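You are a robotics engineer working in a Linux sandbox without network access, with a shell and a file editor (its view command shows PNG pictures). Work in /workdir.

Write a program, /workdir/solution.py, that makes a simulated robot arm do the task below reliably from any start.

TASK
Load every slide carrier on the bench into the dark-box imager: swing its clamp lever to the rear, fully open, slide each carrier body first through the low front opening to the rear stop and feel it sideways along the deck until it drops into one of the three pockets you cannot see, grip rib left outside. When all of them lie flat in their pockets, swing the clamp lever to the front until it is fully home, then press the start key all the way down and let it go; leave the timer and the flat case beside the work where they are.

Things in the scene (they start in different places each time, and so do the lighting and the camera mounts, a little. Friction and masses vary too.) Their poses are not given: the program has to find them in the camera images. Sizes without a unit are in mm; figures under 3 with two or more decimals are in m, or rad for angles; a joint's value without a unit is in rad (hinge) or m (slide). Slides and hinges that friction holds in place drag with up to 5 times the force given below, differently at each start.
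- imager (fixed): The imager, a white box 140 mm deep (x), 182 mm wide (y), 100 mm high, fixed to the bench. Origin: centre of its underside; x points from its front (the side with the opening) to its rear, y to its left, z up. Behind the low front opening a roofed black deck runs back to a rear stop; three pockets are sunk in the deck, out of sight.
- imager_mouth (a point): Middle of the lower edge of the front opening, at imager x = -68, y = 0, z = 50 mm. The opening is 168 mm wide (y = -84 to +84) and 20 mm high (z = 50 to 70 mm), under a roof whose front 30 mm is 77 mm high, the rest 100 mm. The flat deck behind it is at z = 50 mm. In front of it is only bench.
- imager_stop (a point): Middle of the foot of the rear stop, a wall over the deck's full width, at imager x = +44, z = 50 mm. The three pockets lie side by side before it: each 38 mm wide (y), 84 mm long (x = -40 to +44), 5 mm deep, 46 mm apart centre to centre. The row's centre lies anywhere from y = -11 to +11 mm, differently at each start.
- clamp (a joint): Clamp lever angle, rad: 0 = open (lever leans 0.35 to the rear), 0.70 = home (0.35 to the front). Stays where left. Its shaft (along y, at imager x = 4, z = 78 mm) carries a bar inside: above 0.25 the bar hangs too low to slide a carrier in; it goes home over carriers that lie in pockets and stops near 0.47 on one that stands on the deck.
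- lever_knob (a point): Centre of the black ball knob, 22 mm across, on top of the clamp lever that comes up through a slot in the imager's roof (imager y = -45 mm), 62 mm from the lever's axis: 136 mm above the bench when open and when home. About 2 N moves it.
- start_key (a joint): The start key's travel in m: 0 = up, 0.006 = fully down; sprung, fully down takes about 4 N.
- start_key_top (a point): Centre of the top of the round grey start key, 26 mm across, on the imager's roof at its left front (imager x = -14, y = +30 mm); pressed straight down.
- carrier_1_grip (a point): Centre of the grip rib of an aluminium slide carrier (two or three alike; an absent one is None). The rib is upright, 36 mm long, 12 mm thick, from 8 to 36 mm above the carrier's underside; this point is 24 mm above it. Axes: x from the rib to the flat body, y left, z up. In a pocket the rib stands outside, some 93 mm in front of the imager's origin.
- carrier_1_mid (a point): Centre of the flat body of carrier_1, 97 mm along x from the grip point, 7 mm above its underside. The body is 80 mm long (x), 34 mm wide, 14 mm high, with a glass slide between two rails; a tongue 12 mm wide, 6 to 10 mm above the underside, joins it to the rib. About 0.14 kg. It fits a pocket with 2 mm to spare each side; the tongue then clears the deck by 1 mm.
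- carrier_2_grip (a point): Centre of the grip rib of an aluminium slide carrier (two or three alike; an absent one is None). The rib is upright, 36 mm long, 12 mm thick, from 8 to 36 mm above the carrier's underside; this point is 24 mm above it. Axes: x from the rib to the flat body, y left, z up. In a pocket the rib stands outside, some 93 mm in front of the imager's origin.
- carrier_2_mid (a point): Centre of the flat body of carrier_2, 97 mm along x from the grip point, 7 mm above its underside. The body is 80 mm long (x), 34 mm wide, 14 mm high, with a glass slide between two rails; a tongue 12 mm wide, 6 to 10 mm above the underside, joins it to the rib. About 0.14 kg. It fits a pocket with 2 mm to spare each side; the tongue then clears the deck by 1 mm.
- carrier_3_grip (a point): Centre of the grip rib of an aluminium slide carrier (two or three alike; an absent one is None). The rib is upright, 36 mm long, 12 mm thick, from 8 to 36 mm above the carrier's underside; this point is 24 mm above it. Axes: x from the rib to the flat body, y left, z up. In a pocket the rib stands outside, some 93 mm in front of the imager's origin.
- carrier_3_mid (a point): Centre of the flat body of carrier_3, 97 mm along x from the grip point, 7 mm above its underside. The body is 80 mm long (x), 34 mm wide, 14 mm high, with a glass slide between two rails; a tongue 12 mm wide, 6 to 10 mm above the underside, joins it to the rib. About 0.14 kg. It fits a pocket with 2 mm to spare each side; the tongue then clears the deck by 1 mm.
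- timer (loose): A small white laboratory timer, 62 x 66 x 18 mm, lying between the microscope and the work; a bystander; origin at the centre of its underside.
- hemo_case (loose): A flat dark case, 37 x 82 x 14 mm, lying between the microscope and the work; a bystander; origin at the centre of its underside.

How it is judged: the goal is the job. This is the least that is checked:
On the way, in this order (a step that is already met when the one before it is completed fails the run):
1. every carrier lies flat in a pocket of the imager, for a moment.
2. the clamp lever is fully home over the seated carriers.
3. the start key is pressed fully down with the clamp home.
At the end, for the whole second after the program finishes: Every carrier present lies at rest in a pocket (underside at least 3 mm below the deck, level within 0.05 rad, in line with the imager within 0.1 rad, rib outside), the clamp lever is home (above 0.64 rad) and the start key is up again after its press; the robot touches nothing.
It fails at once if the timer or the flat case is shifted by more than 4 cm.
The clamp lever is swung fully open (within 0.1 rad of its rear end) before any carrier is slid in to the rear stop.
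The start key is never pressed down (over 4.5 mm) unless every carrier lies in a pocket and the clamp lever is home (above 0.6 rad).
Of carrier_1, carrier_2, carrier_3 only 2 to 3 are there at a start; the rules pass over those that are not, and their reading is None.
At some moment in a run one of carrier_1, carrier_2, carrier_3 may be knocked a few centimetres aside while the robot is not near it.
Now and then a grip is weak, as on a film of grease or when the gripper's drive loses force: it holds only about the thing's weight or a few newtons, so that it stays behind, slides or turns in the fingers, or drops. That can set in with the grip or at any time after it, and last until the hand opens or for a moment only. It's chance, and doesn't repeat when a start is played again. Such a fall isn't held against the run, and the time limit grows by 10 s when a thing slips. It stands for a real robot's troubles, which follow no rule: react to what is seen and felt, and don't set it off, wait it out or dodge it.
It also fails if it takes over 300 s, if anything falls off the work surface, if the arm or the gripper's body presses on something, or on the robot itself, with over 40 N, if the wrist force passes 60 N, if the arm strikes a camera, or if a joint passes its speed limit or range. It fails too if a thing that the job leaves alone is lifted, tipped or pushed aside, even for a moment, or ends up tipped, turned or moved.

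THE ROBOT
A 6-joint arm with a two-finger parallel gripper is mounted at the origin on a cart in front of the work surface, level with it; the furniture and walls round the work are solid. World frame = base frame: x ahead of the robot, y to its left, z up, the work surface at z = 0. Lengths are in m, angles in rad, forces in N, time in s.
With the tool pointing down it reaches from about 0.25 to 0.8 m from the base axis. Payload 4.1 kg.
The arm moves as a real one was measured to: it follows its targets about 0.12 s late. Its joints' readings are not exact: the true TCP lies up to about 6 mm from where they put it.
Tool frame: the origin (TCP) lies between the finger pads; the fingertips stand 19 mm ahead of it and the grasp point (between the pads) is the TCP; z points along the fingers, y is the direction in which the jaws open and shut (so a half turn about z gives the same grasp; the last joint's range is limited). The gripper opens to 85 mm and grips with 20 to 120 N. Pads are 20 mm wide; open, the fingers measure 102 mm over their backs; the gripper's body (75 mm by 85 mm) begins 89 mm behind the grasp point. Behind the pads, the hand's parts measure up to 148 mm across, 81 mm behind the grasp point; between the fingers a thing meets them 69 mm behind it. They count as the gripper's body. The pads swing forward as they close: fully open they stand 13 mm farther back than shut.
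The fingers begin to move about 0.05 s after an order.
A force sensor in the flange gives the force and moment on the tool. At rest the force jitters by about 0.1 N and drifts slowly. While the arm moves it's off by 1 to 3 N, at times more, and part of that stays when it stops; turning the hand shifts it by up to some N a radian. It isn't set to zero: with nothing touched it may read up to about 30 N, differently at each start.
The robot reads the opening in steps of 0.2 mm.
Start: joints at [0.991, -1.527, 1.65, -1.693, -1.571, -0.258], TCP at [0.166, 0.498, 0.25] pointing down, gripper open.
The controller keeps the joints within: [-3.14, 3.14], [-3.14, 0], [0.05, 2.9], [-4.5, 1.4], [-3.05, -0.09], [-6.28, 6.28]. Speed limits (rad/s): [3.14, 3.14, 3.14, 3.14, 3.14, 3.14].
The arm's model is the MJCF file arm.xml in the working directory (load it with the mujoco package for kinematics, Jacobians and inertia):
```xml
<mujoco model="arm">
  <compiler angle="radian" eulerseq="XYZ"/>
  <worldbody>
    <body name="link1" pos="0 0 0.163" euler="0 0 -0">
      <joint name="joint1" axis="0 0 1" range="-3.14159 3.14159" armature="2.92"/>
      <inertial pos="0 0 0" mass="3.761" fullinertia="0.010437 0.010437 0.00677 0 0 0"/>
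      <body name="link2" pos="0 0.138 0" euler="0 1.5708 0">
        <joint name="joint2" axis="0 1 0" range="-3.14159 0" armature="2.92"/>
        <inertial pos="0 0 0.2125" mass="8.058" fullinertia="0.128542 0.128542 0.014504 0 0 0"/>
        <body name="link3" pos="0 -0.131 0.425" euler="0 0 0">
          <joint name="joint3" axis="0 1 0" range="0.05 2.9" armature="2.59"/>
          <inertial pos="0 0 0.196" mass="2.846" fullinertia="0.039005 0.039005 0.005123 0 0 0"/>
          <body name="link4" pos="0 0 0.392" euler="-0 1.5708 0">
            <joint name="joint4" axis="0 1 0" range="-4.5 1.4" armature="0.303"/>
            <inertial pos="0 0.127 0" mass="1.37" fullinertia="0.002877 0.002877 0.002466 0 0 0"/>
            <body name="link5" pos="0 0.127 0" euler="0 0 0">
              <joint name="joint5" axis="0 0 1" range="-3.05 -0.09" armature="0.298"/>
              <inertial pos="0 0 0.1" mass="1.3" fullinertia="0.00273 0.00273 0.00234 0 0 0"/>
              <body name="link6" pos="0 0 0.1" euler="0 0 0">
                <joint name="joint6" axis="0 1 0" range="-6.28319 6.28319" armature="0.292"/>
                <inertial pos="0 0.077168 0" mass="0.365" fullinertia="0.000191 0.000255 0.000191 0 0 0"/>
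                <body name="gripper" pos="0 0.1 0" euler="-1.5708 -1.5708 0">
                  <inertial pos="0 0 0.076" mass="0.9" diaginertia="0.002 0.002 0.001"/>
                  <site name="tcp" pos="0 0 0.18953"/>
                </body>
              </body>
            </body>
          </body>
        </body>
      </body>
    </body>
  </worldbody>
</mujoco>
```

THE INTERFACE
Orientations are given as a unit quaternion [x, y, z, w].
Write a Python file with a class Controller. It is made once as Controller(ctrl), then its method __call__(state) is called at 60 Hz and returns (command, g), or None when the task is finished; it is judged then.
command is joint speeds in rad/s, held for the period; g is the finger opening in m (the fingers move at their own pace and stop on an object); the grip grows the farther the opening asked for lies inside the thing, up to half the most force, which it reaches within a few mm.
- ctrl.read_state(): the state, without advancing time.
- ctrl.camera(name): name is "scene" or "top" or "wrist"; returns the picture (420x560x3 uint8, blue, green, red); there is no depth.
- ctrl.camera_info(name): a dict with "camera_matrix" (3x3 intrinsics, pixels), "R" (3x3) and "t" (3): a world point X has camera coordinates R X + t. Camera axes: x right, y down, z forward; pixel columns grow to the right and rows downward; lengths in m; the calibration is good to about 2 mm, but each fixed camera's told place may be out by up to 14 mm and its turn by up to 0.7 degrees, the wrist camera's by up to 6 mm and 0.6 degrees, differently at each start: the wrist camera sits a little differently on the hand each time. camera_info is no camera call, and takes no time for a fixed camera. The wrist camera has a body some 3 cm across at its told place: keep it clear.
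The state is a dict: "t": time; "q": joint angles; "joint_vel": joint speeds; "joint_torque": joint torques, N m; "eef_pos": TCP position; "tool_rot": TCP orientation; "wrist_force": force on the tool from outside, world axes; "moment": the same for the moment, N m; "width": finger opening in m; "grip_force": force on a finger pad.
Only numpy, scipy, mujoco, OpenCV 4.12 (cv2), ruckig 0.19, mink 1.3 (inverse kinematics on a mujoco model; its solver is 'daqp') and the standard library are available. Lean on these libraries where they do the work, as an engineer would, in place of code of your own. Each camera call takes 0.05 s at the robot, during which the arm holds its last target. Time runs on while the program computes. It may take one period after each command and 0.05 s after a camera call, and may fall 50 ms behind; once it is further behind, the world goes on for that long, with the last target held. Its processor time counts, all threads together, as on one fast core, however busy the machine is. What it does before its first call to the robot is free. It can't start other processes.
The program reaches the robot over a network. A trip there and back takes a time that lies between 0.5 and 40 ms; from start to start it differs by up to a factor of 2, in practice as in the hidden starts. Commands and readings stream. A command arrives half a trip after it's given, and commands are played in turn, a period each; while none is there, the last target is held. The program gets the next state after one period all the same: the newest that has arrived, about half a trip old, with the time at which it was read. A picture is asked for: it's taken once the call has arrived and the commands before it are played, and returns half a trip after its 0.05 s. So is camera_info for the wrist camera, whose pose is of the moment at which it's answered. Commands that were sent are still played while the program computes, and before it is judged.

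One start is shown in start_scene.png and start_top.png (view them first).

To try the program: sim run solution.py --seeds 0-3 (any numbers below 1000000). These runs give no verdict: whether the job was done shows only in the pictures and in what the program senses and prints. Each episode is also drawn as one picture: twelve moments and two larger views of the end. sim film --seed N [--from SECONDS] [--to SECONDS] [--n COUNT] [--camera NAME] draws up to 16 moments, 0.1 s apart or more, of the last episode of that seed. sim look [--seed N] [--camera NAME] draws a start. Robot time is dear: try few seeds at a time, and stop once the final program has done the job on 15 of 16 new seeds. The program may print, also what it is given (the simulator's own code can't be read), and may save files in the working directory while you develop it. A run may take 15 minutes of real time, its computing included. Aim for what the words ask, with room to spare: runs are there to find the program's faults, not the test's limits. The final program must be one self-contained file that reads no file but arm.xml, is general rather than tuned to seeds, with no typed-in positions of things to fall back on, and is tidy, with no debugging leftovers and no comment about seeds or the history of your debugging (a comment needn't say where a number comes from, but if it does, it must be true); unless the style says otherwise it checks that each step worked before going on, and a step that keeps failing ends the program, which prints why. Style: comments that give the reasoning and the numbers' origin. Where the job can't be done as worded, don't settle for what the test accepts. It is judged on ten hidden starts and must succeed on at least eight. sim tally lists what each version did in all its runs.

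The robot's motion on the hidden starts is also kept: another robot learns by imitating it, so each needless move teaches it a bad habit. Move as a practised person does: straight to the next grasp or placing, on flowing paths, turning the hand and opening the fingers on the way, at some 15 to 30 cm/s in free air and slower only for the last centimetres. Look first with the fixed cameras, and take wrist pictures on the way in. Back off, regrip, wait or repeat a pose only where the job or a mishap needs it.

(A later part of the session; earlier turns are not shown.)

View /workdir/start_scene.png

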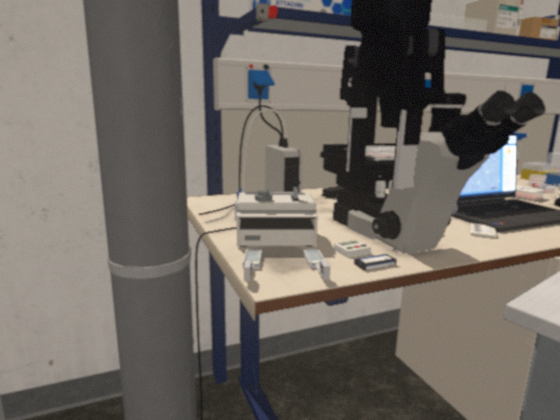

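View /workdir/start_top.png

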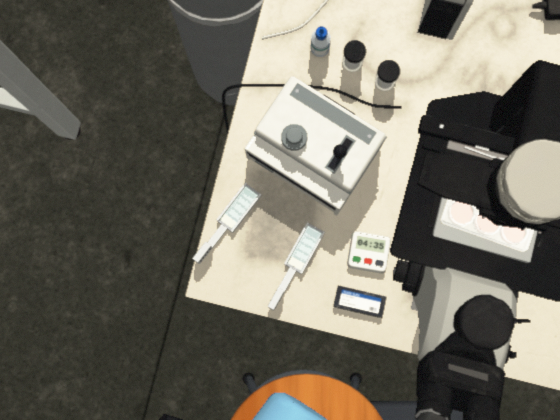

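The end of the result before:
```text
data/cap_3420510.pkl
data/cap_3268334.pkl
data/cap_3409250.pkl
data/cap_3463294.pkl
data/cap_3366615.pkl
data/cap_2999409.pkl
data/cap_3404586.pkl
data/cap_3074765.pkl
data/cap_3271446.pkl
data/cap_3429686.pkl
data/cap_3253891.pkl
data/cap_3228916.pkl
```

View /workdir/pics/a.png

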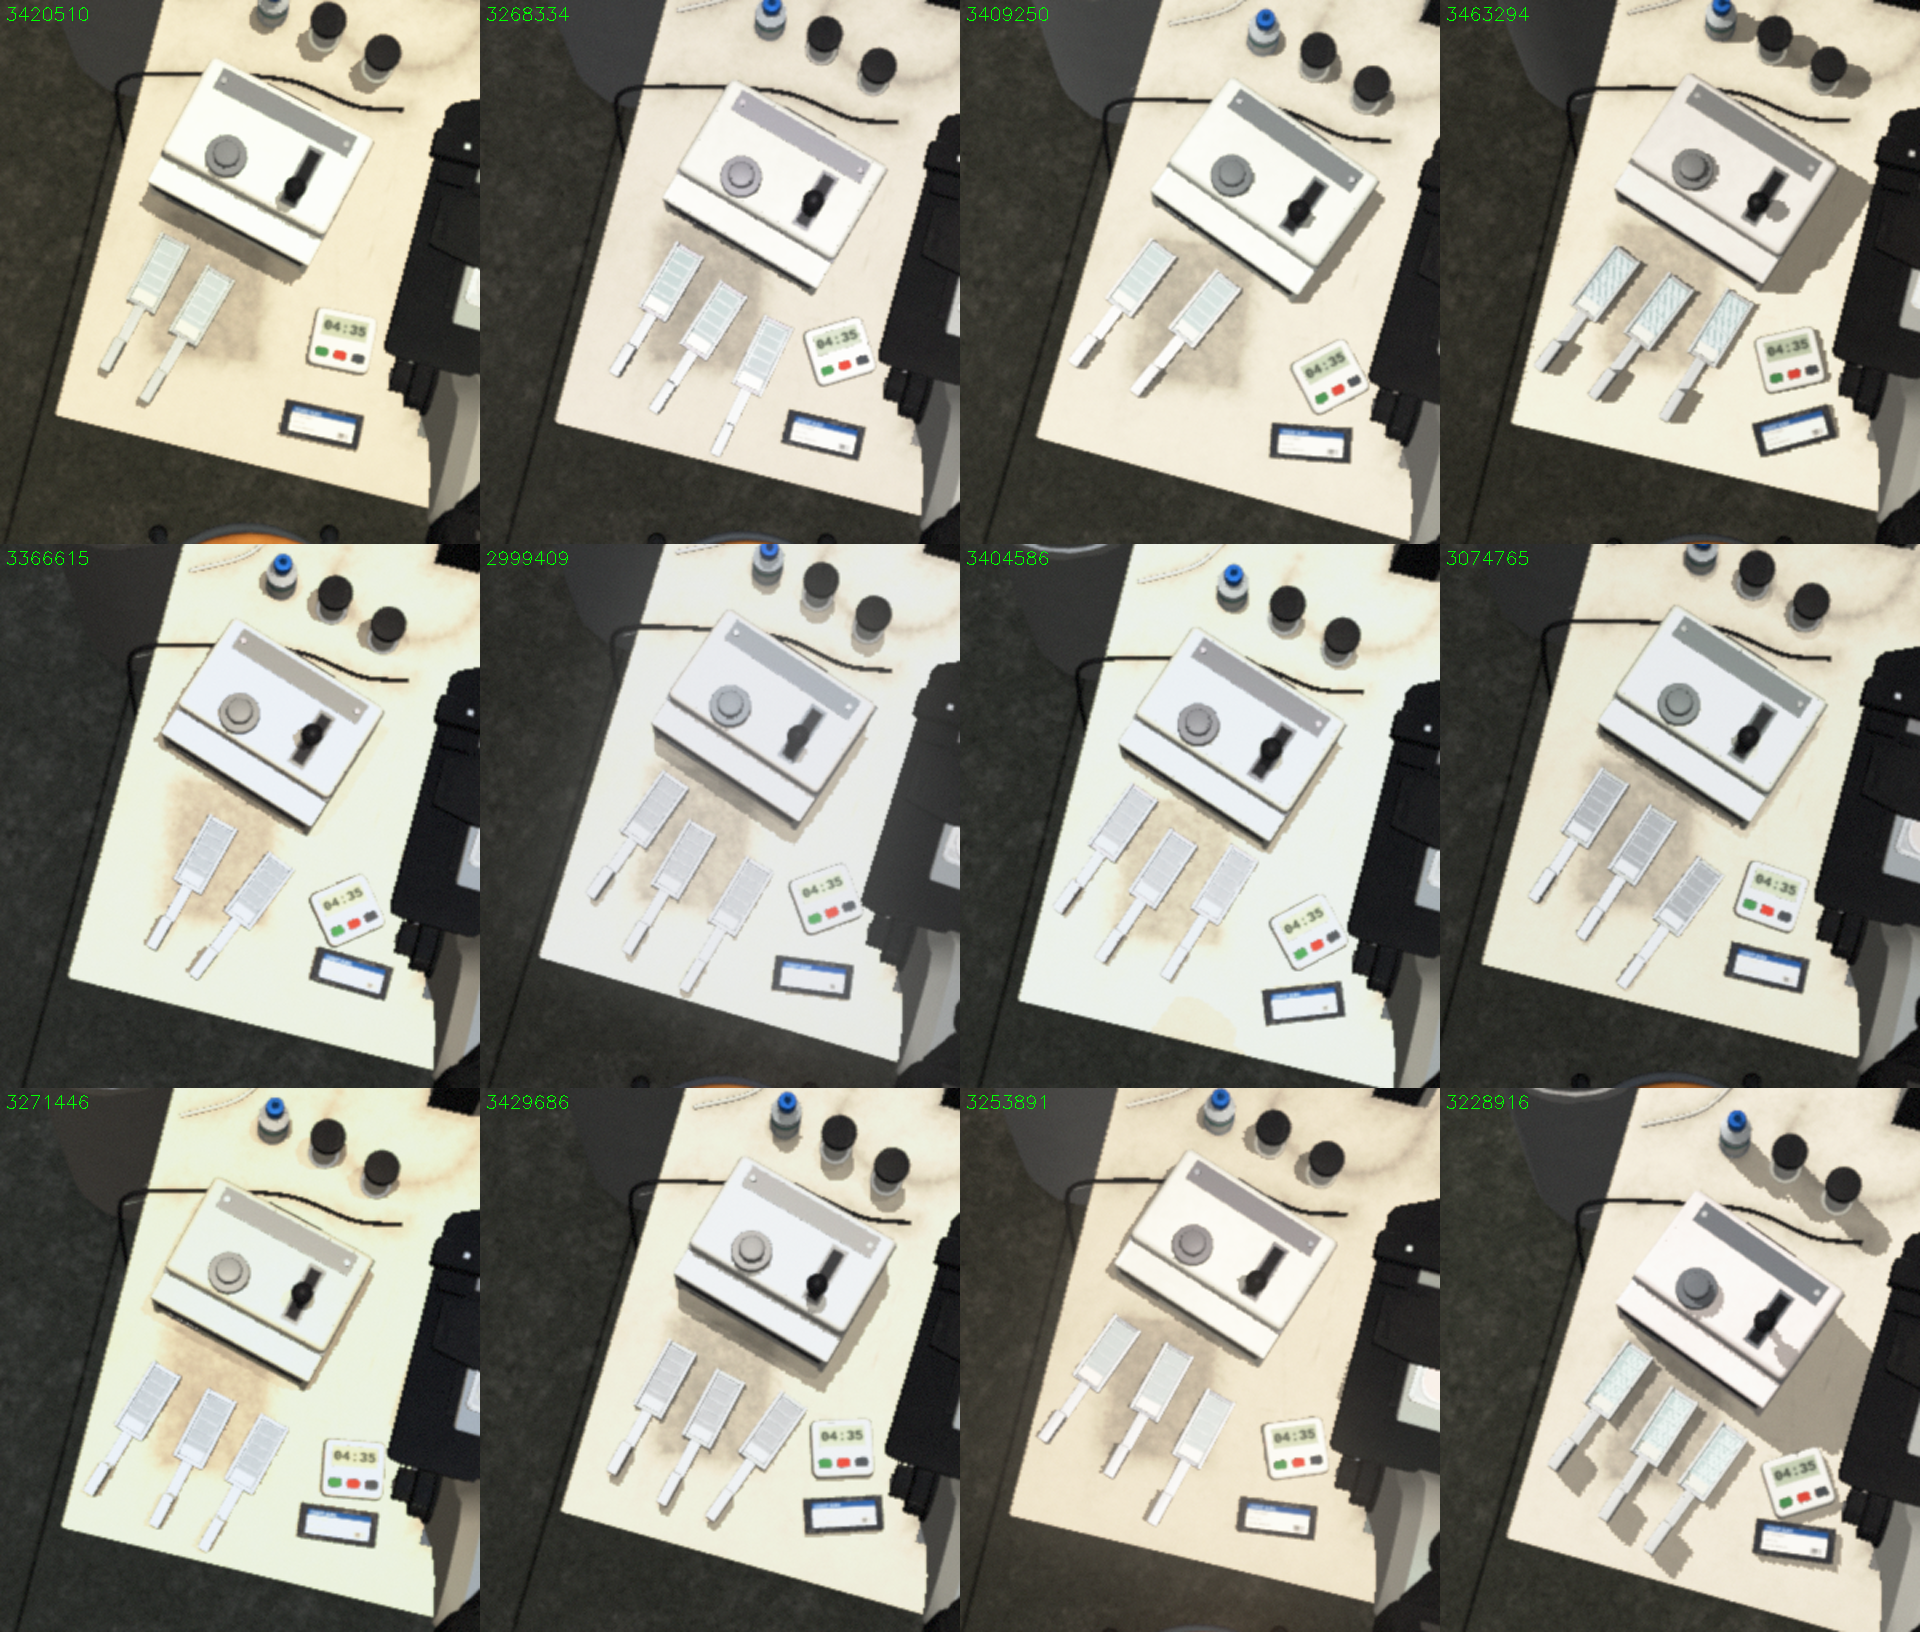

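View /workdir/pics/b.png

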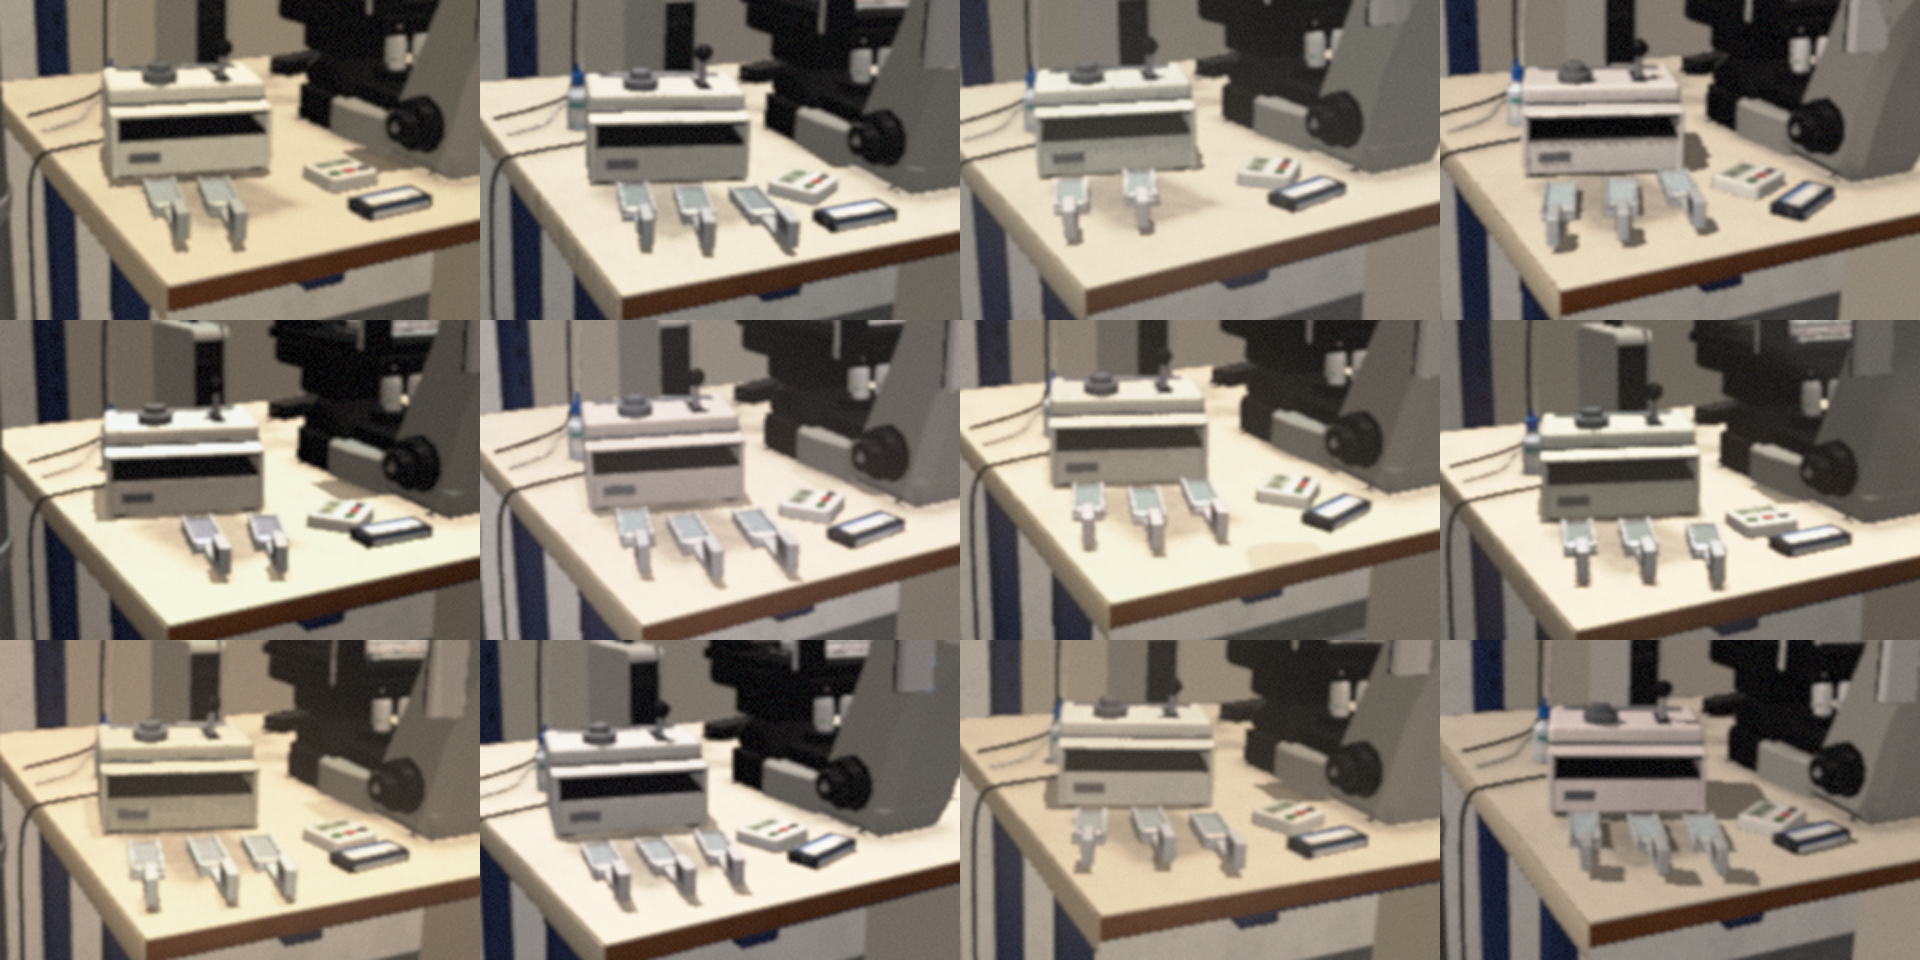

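```bash
cd /workdir; cat > dev/m2.py <<'E'
import pickle,glob,cv2,numpy as np,os
d=pickle.load(open('data/cap_3409250.pkl','rb'))
a=cv2.resize(d['top'][0],None,fx=2,fy=2,interpolation=cv2.INTER_CUBIC);b=cv2.resize(d['scene'][0],None,fx=2,fy=2,interpolation=cv2.INTER_CUBIC)
g=lambda x:(255*(x/255.)**0.55).astype(np.uint8)
cv2.imwrite('pics/a.png',g(np.hstack([a[:,400:],b[:,300:]])))
fs=sorted(glob.glob('data/cap_*.pkl'),key=os.path.getmtime)
W=[cv2.resize(pickle.load(open(f,'rb'))['wrist'][0][220:],None,fx=1.5,fy=1.5,interpolation=cv2.INTER_CUBIC) for f in fs[:8]]
cv2.imwrite('pics/b.png',g(np.vstack([np.hstack(W[i:i+2]) for i in range(0,8,2)])))
E
python dev/m2.py
```

View /workdir/pics/a.png

View /workdir/pics/b.png

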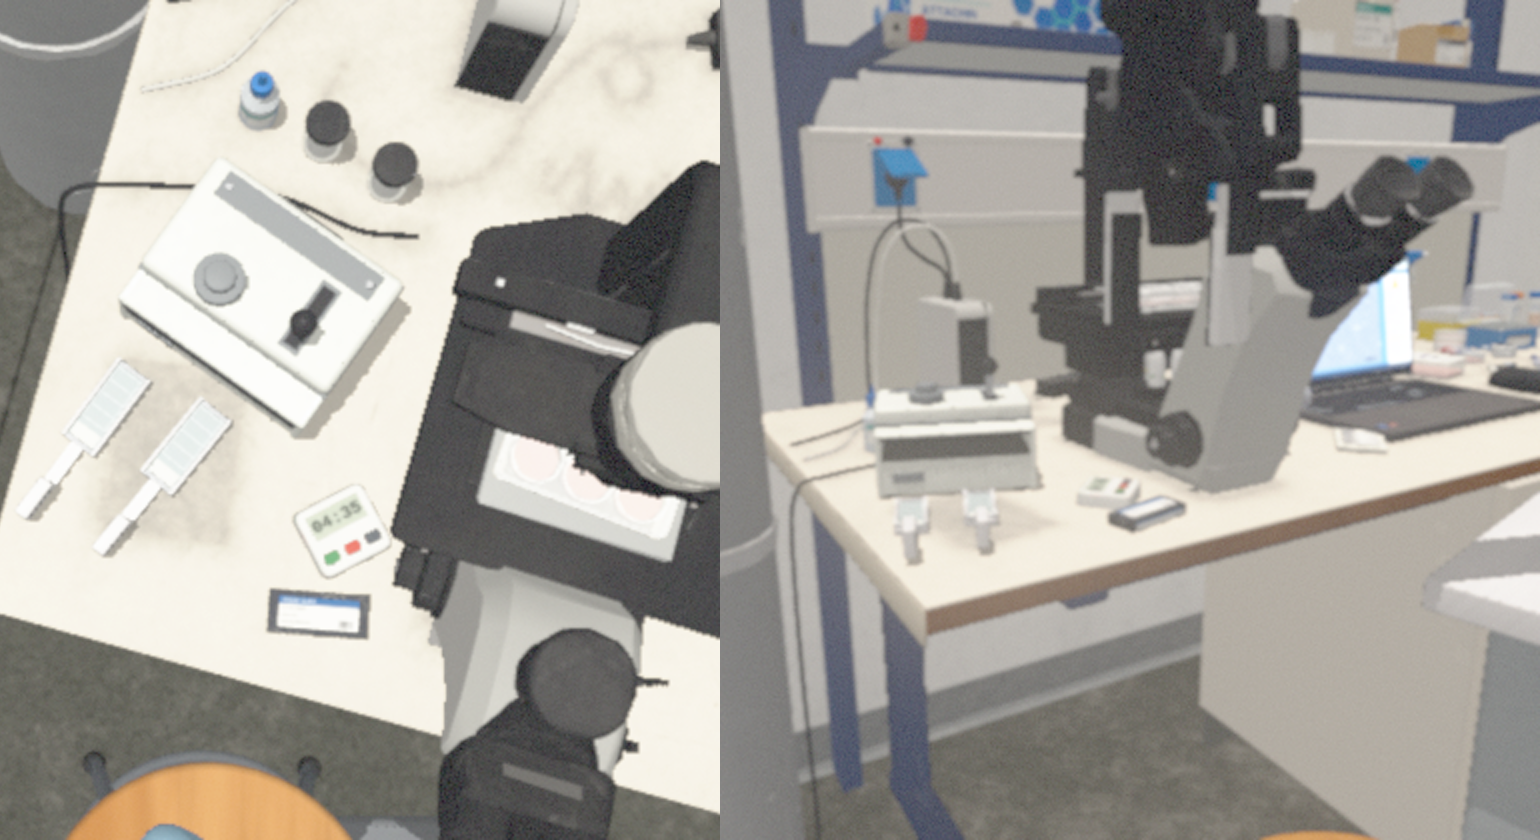

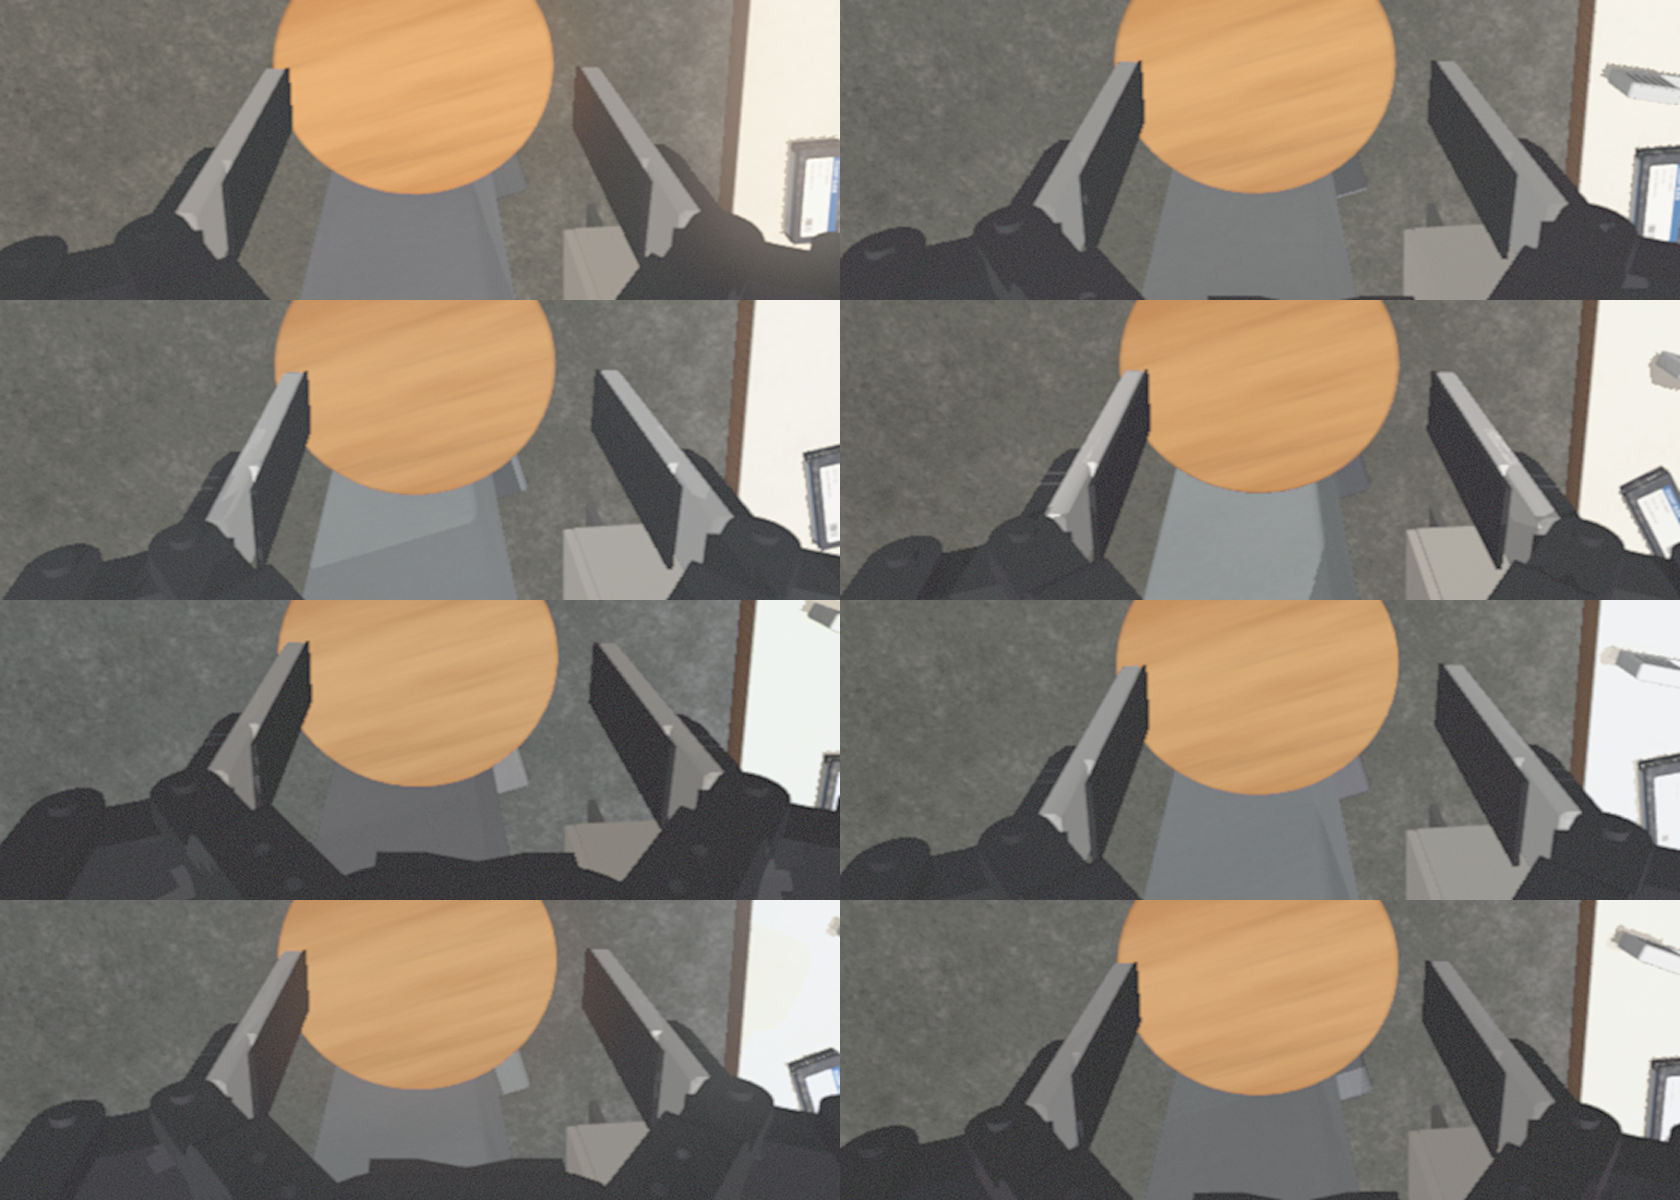

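```bash
cd /workdir; cat > dev/m3.py <<'E'
import pickle,glob,cv2,numpy as np,os
np.set_printoptions(precision=3,suppress=True)
d=pickle.load(open('data/cap_3409250.pkl','rb'))
def ray(n,u,v):
    i=d[n][1];R=np.array(i['R']);return -R.T@i['t'],R.T@np.linalg.solve(i['camera_matrix'],[u,v,1])
def tri(a,b):
    o,r=ray('top',*a);p,s=ray('scene',*b);l=np.linalg.lstsq(np.c_[r,-s],p-o,rcond=None)[0];return o+l[0]*r,p+l[1]*s
def at(n,u,v,z):
    o,r=ray(n,u,v);return o+r*(z-o[2])/r[2]
print('port',tri((488,340),(435,87)));print('stage',tri((432,130),(308,146)))
print('knob',tri((351,162),(285,183)));print('key',tri((310,138),(253,194)))
for z in (.2,.3,.4,.5,.6,.7):print(z,at('top',397,267,z),at('top',428,200,z),at('top',495,200,z),at('top',420,400,z))
for u,v in((481,92),(512,92)):print([at('scene',u,v,z) for z in (.33,.34,.35)])
print('corner',at('top',200,306,0),'imager',at('top',330,140,.1), 'ribs',at('top',219,249,.036),at('top',257,267,.036))
print(tri((428,185),(345,97)))
E
python dev/m3.py
```

```text
port (array([0.356, 0.084, 0.333]), array([0.33 , 0.07 , 0.337]))
stage (array([0.655, 0.125, 0.209]), array([0.643, 0.113, 0.208]))
knob (array([0.622, 0.237, 0.135]), array([0.61 , 0.223, 0.133]))
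key (array([0.665, 0.299, 0.113]), array([0.654, 0.285, 0.111]))
0.2 [0.457 0.179 0.2  ] [0.553 0.132 0.2  ] [0.553 0.035 0.2  ] [0.27 0.15 0.2 ]
0.3 [0.45  0.192 0.3  ] [0.539 0.149 0.3  ] [0.539 0.06  0.3  ] [0.279 0.166 0.3  ]
0.4 [0.444 0.205 0.4  ] [0.524 0.166 0.4  ] [0.524 0.085 0.4  ] [0.288 0.182 0.4  ]
0.5 [0.437 0.219 0.5  ] [0.51  0.184 0.5  ] [0.509 0.111 0.5  ] [0.297 0.198 0.5  ]
0.6 [0.43  0.232 0.6  ] [0.495 0.201 0.6  ] [0.495 0.136 0.6  ] [0.306 0.214 0.6  ]
0.7 [0.424 0.246 0.7  ] [0.481 0.218 0.7  ] [0.48  0.162 0.7  ] [0.315 0.229 0.7  ]
[array([ 0.409, -0.324,  0.33 ]), array([ 0.668, -0.933,  0.34 ]), array([ 0.928, -1.542,  0.35 ])]
[array([ 0.415, -0.563,  0.33 ]), array([ 0.678, -1.298,  0.34 ]), array([ 0.941, -2.032,  0.35 ])]
corner [0.406 0.479 0.   ] imager [0.664 0.267 0.1  ] ribs [0.497 0.446 0.036] [0.468 0.384 0.036]
(array([0.555, 0.153, 0.325]), array([0.516, 0.12 , 0.324]))
```

```bash
cd /workdir; cat > dev/ex1.py <<'E'
import numpy as np, pickle, mujoco, mink, time
from scipy.spatial.transform import Rotation as Rot
from ruckig import Ruckig, InputParameter, OutputParameter, Result, Synchronization
DT=1/60
def rot(yaw,lean): return Rot.from_euler('ZY',[yaw,-lean]).as_matrix()@np.diag([1,-1,-1.])
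class Controller:
    def __init__(s, ctrl):
        s.c=ctrl; s.m=mujoco.MjModel.from_xml_path('arm.xml'); s.cfg=mink.Configuration(s.m)
        s.task=mink.FrameTask('tcp','site',1.0,0.5); s.gen=None; s.log=[]; s.pics=[]; s.g=0.085
    def go(s,p):
        s.i.target_position=list(p)
        while True:
            r=s.otg.update(s.i,s.o); s.o.pass_to_input(s.i); yield
            if r==Result.Finished: break
        for _ in range(25): yield
    def snap(s,names):
        d={'st':s.st}
        for n in names: d[n]=(s.c.camera(n), s.c.camera_info(n))
        s.pics.append(d)
    def run(s):
        s.snap(['top','scene','wrist'])
        for k,p in enumerate([(.42,.44,.22,-.55,.35),(.50,.37,.20,-.55,.45),(.45,.42,.10,-.55,.35)]):
            if k==2: s.g=0.035
            if k==2: yield from s.go((.45,.42,.18,-.55,.35))
            yield from s.go(p); s.snap(['wrist','top','scene'])
        s.g=0
        for _ in range(40): yield
        s.snap(['wrist'])
        pickle.dump((s.pics,s.log),open('/workdir/data/ex_%d.pkl'%int(abs(s.pics[0]['top'][1]['t'][0]*1e7)),'wb'))
    def __call__(s, st):
        s.st=st
        if s.gen is None:
            s.cfg.update(st['q']); s.otg=Ruckig(5,DT); s.i=InputParameter(5); s.o=OutputParameter(5)
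            R=Rot.from_quat(st['tool_rot']).as_matrix()
            s.i.current_position=list(st['eef_pos'])+[np.arctan2(R[1,0],R[0,0]),0]
            s.i.max_velocity=[.25,.25,.25,1.5,1]; s.i.max_acceleration=[.8,.8,.8,4,3]; s.i.max_jerk=[5,5,5,30,20]
            s.i.synchronization=Synchronization.Phase
            s.gen=s.run()
        try: next(s.gen)
        except StopIteration: return None
        p=s.i.current_position; q0=s.cfg.q.copy(); t=time.process_time()
        s.task.set_target(mink.SE3.from_rotation_and_translation(mink.SO3.from_matrix(rot(p[3],p[4])),np.array(p[:3])))
        for _ in range(2): s.cfg.integrate_inplace(mink.solve_ik(s.cfg,[s.task],DT,'daqp',damping=1e-6),DT)
        s.log.append((st,list(p),s.cfg.q.copy(),s.g,time.process_time()-t))
        return (s.cfg.q-q0)/DT, s.g
E
sim run dev/ex1.py --seeds 0-0; ls data pics
```

```text
seed 0: ran (8.7 s, 0.05 s of it while the program computed)
  peaks (forces smoothed over 0.04 s; joint_speed as a share of its limit): {'wrist_N': 1.05, 'joint_speed': 0.44}
seed 0 drawn, picture: /workdir/pics/film_13_0.png
1 run
data:
cap_2999409.pkl
cap_3074765.pkl
cap_3228916.pkl
cap_3253891.pkl
cap_3268334.pkl
cap_3271446.pkl
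cap_3366615.pkl
cap_3404586.pkl
cap_3409250.pkl
cap_3420510.pkl
cap_3429686.pkl
cap_3463294.pkl
ex_3409250.pkl

pics:
a.png
b.png
film_13_0.png
look_1.png
look_2.png
```

```bash
cd /workdir; cat > dev/m4.py <<'E'
import pickle,glob,cv2,numpy as np,os
np.set_printoptions(precision=4,suppress=True,linewidth=150)
P,L=pickle.load(open('data/ex_3409250.pkl','rb'))
g=lambda x:(255*(x/255.)**0.7).astype(np.uint8)
cv2.imwrite('pics/a.png',np.vstack([np.hstack([P[k]['wrist'][0],g(P[k]['top'][0]),g(P[k]['scene'][0])]) for k in (1,2,3)]))
cv2.imwrite('pics/b.png',cv2.resize(np.hstack([P[3]['wrist'][0],P[4]['wrist'][0]]),None,fx=1.7,fy=1.7,interpolation=cv2.INTER_CUBIC))
for st,p,q,gg,tt in L[::12]: print(round(st['t'],3),np.array(p[:3]),st['eef_pos']-p[:3],st['wrist_force'].round(2),st['moment'].round(3),st['width'],round(tt*1e3,2))
print(L[-1][2]-L[-1][0]['q'])
E
python dev/m4.py
```

View /workdir/pics/a.png

View /workdir/pics/b.png

View /workdir/pics/film_13_0.png

```text
0.0 [0.166  0.498  0.2501] [-0.  0.  0.] [  7.18  13.45 -22.51] [ 0.34  -0.424 -0.143] 0.0854 3.93
0.408 [0.1728 0.4965 0.2493] [-0.0061  0.0014  0.0007] [  6.42  13.34 -22.2 ] [ 0.368 -0.376 -0.152] 0.085 0.0
0.608 [0.201 0.49  0.246] [-0.0216  0.0051  0.0026] [  6.33  13.73 -22.18] [ 0.303 -0.333 -0.116] 0.085 0.0
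0.808 [0.2428 0.4805 0.241 ] [-0.0302  0.0071  0.0036] [  7.42  12.49 -22.36] [ 0.144 -0.299 -0.134] 0.085 0.0
1.008 [0.2851 0.4708 0.236 ] [-0.0307  0.0072  0.0036] [ 10.17  12.21 -22.44] [ 0.004 -0.151 -0.115] 0.085 2.42
1.208 [0.3275 0.4611 0.231 ] [-0.0308  0.0072  0.0037] [ 11.42  11.21 -22.  ] [ 0.004  0.028 -0.078] 0.085 2.54
1.408 [0.3698 0.4515 0.226 ] [-0.0308  0.0071  0.0037] [ 10.84  10.04 -21.79] [ 0.081  0.281 -0.009] 0.085 1.86
1.608 [0.4054 0.4433 0.2217] [-0.0247  0.0057  0.003 ] [ 11.46   8.35 -20.83] [0.25  0.392 0.026] 0.085 1.22
1.808 [0.4195 0.4401 0.2201] [-0.0092  0.0022  0.001 ] [ 11.36   6.5  -21.3 ] [0.416 0.408 0.09 ] 0.085 1.27
2.008 [0.42 0.44 0.22] [-0.0006  0.0002 -0.    ] [ 11.06   6.48 -21.11] [0.51  0.487 0.116] 0.085 1.7
2.208 [0.42 0.44 0.22] [-0.  0. -0.] [ 10.29   6.64 -21.45] [0.503 0.525 0.117] 0.085 1.16
2.633 [0.4205 0.4396 0.2199] [-0.0005  0.0004  0.0001] [ 10.36   6.72 -21.41] [0.503 0.541 0.089] 0.085 0.0
2.833 [0.4373 0.4248 0.2157] [-0.014   0.0124  0.0036] [ 10.06   7.05 -20.49] [0.586 0.596 0.114] 0.085 1.6
3.033 [0.4748 0.392  0.2063] [-0.0269  0.024   0.0069] [ 11.11   6.21 -19.54] [0.58  0.601 0.13 ] 0.085 1.86
3.233 [0.4982 0.3716 0.2004] [-0.0151  0.0135  0.0037] [ 11.7    5.18 -20.87] [0.504 0.59  0.131] 0.085 1.7
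3.433 [0.5  0.37 0.2 ] [-0.0014  0.0011  0.0002] [ 10.36   5.93 -20.46] [0.554 0.683 0.129] 0.085 1.18
3.633 [0.5  0.37 0.2 ] [-0.  0.  0.] [  9.72   6.59 -20.5 ] [0.593 0.702 0.135] 0.085 0.0
4.05 [0.4999 0.3701 0.2   ] [ 0.0001 -0.0001  0.0001] [  9.87   6.6  -20.45] [0.606 0.736 0.137] 0.085 0.0
4.25 [0.4878 0.3822 0.1951] [ 0.0104 -0.0104  0.0042] [ 11.81   5.14 -19.75] [0.512 0.588 0.122] 0.0616 3.53
4.45 [0.4603 0.4097 0.1841] [ 0.0196 -0.0194  0.0078] [ 11.84   5.68 -20.99] [0.481 0.59  0.095] 0.0352 0.0
4.65 [0.45 0.42 0.18] [ 0.0062 -0.006   0.0025] [ 10.8    6.16 -21.27] [0.577 0.621 0.106] 0.035 1.43
4.85 [0.45 0.42 0.18] [ 0.0003 -0.0002  0.0001] [ 11.14   5.38 -21.01] [0.485 0.505 0.1  ] 0.035 2.29
5.05 [0.45 0.42 0.18] [0. 0. 0.] [ 10.91   5.61 -20.9 ] [0.473 0.524 0.084] 0.035 2.29
5.25 [0.45  0.42  0.178] [0.    0.    0.002] [ 10.87   5.21 -20.89] [0.462 0.499 0.092] 0.035 0.0
5.45 [0.45  0.42  0.154] [0.0002 0.0001 0.0193] [ 10.73   5.63 -19.12] [0.456 0.441 0.098] 0.035 0.0
5.65 [0.45   0.42   0.1167] [0.0002 0.0002 0.0266] [ 10.33   5.84 -19.72] [0.493 0.486 0.095] 0.035 3.21
5.85 [0.45   0.42   0.1004] [-0.0001 -0.      0.01  ] [ 11.28   6.05 -21.58] [0.538 0.536 0.113] 0.035 1.38
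6.05 [0.45 0.42 0.1 ] [-0.0001 -0.      0.0004] [ 10.77   6.13 -20.6 ] [0.502 0.511 0.101] 0.035 2.29
6.25 [0.45 0.42 0.1 ] [0. 0. 0.] [ 10.94   6.35 -20.72] [0.493 0.51  0.116] 0.035 2.03
6.675 [0.45 0.42 0.1 ] [0. 0. 0.] [ 10.98   6.36 -20.65] [0.495 0.483 0.118] 0.033600000000000005 1.5
6.875 [0.45 0.42 0.1 ] [0. 0. 0.] [ 10.92   6.23 -20.77] [0.514 0.504 0.115] 0.004 2.86
7.075 [0.45 0.42 0.1 ] [0. 0. 0.] [ 11.04   6.39 -20.77] [0.498 0.495 0.098] 0.0 0.63
[-0. -0.  0.  0. -0. -0.]
```

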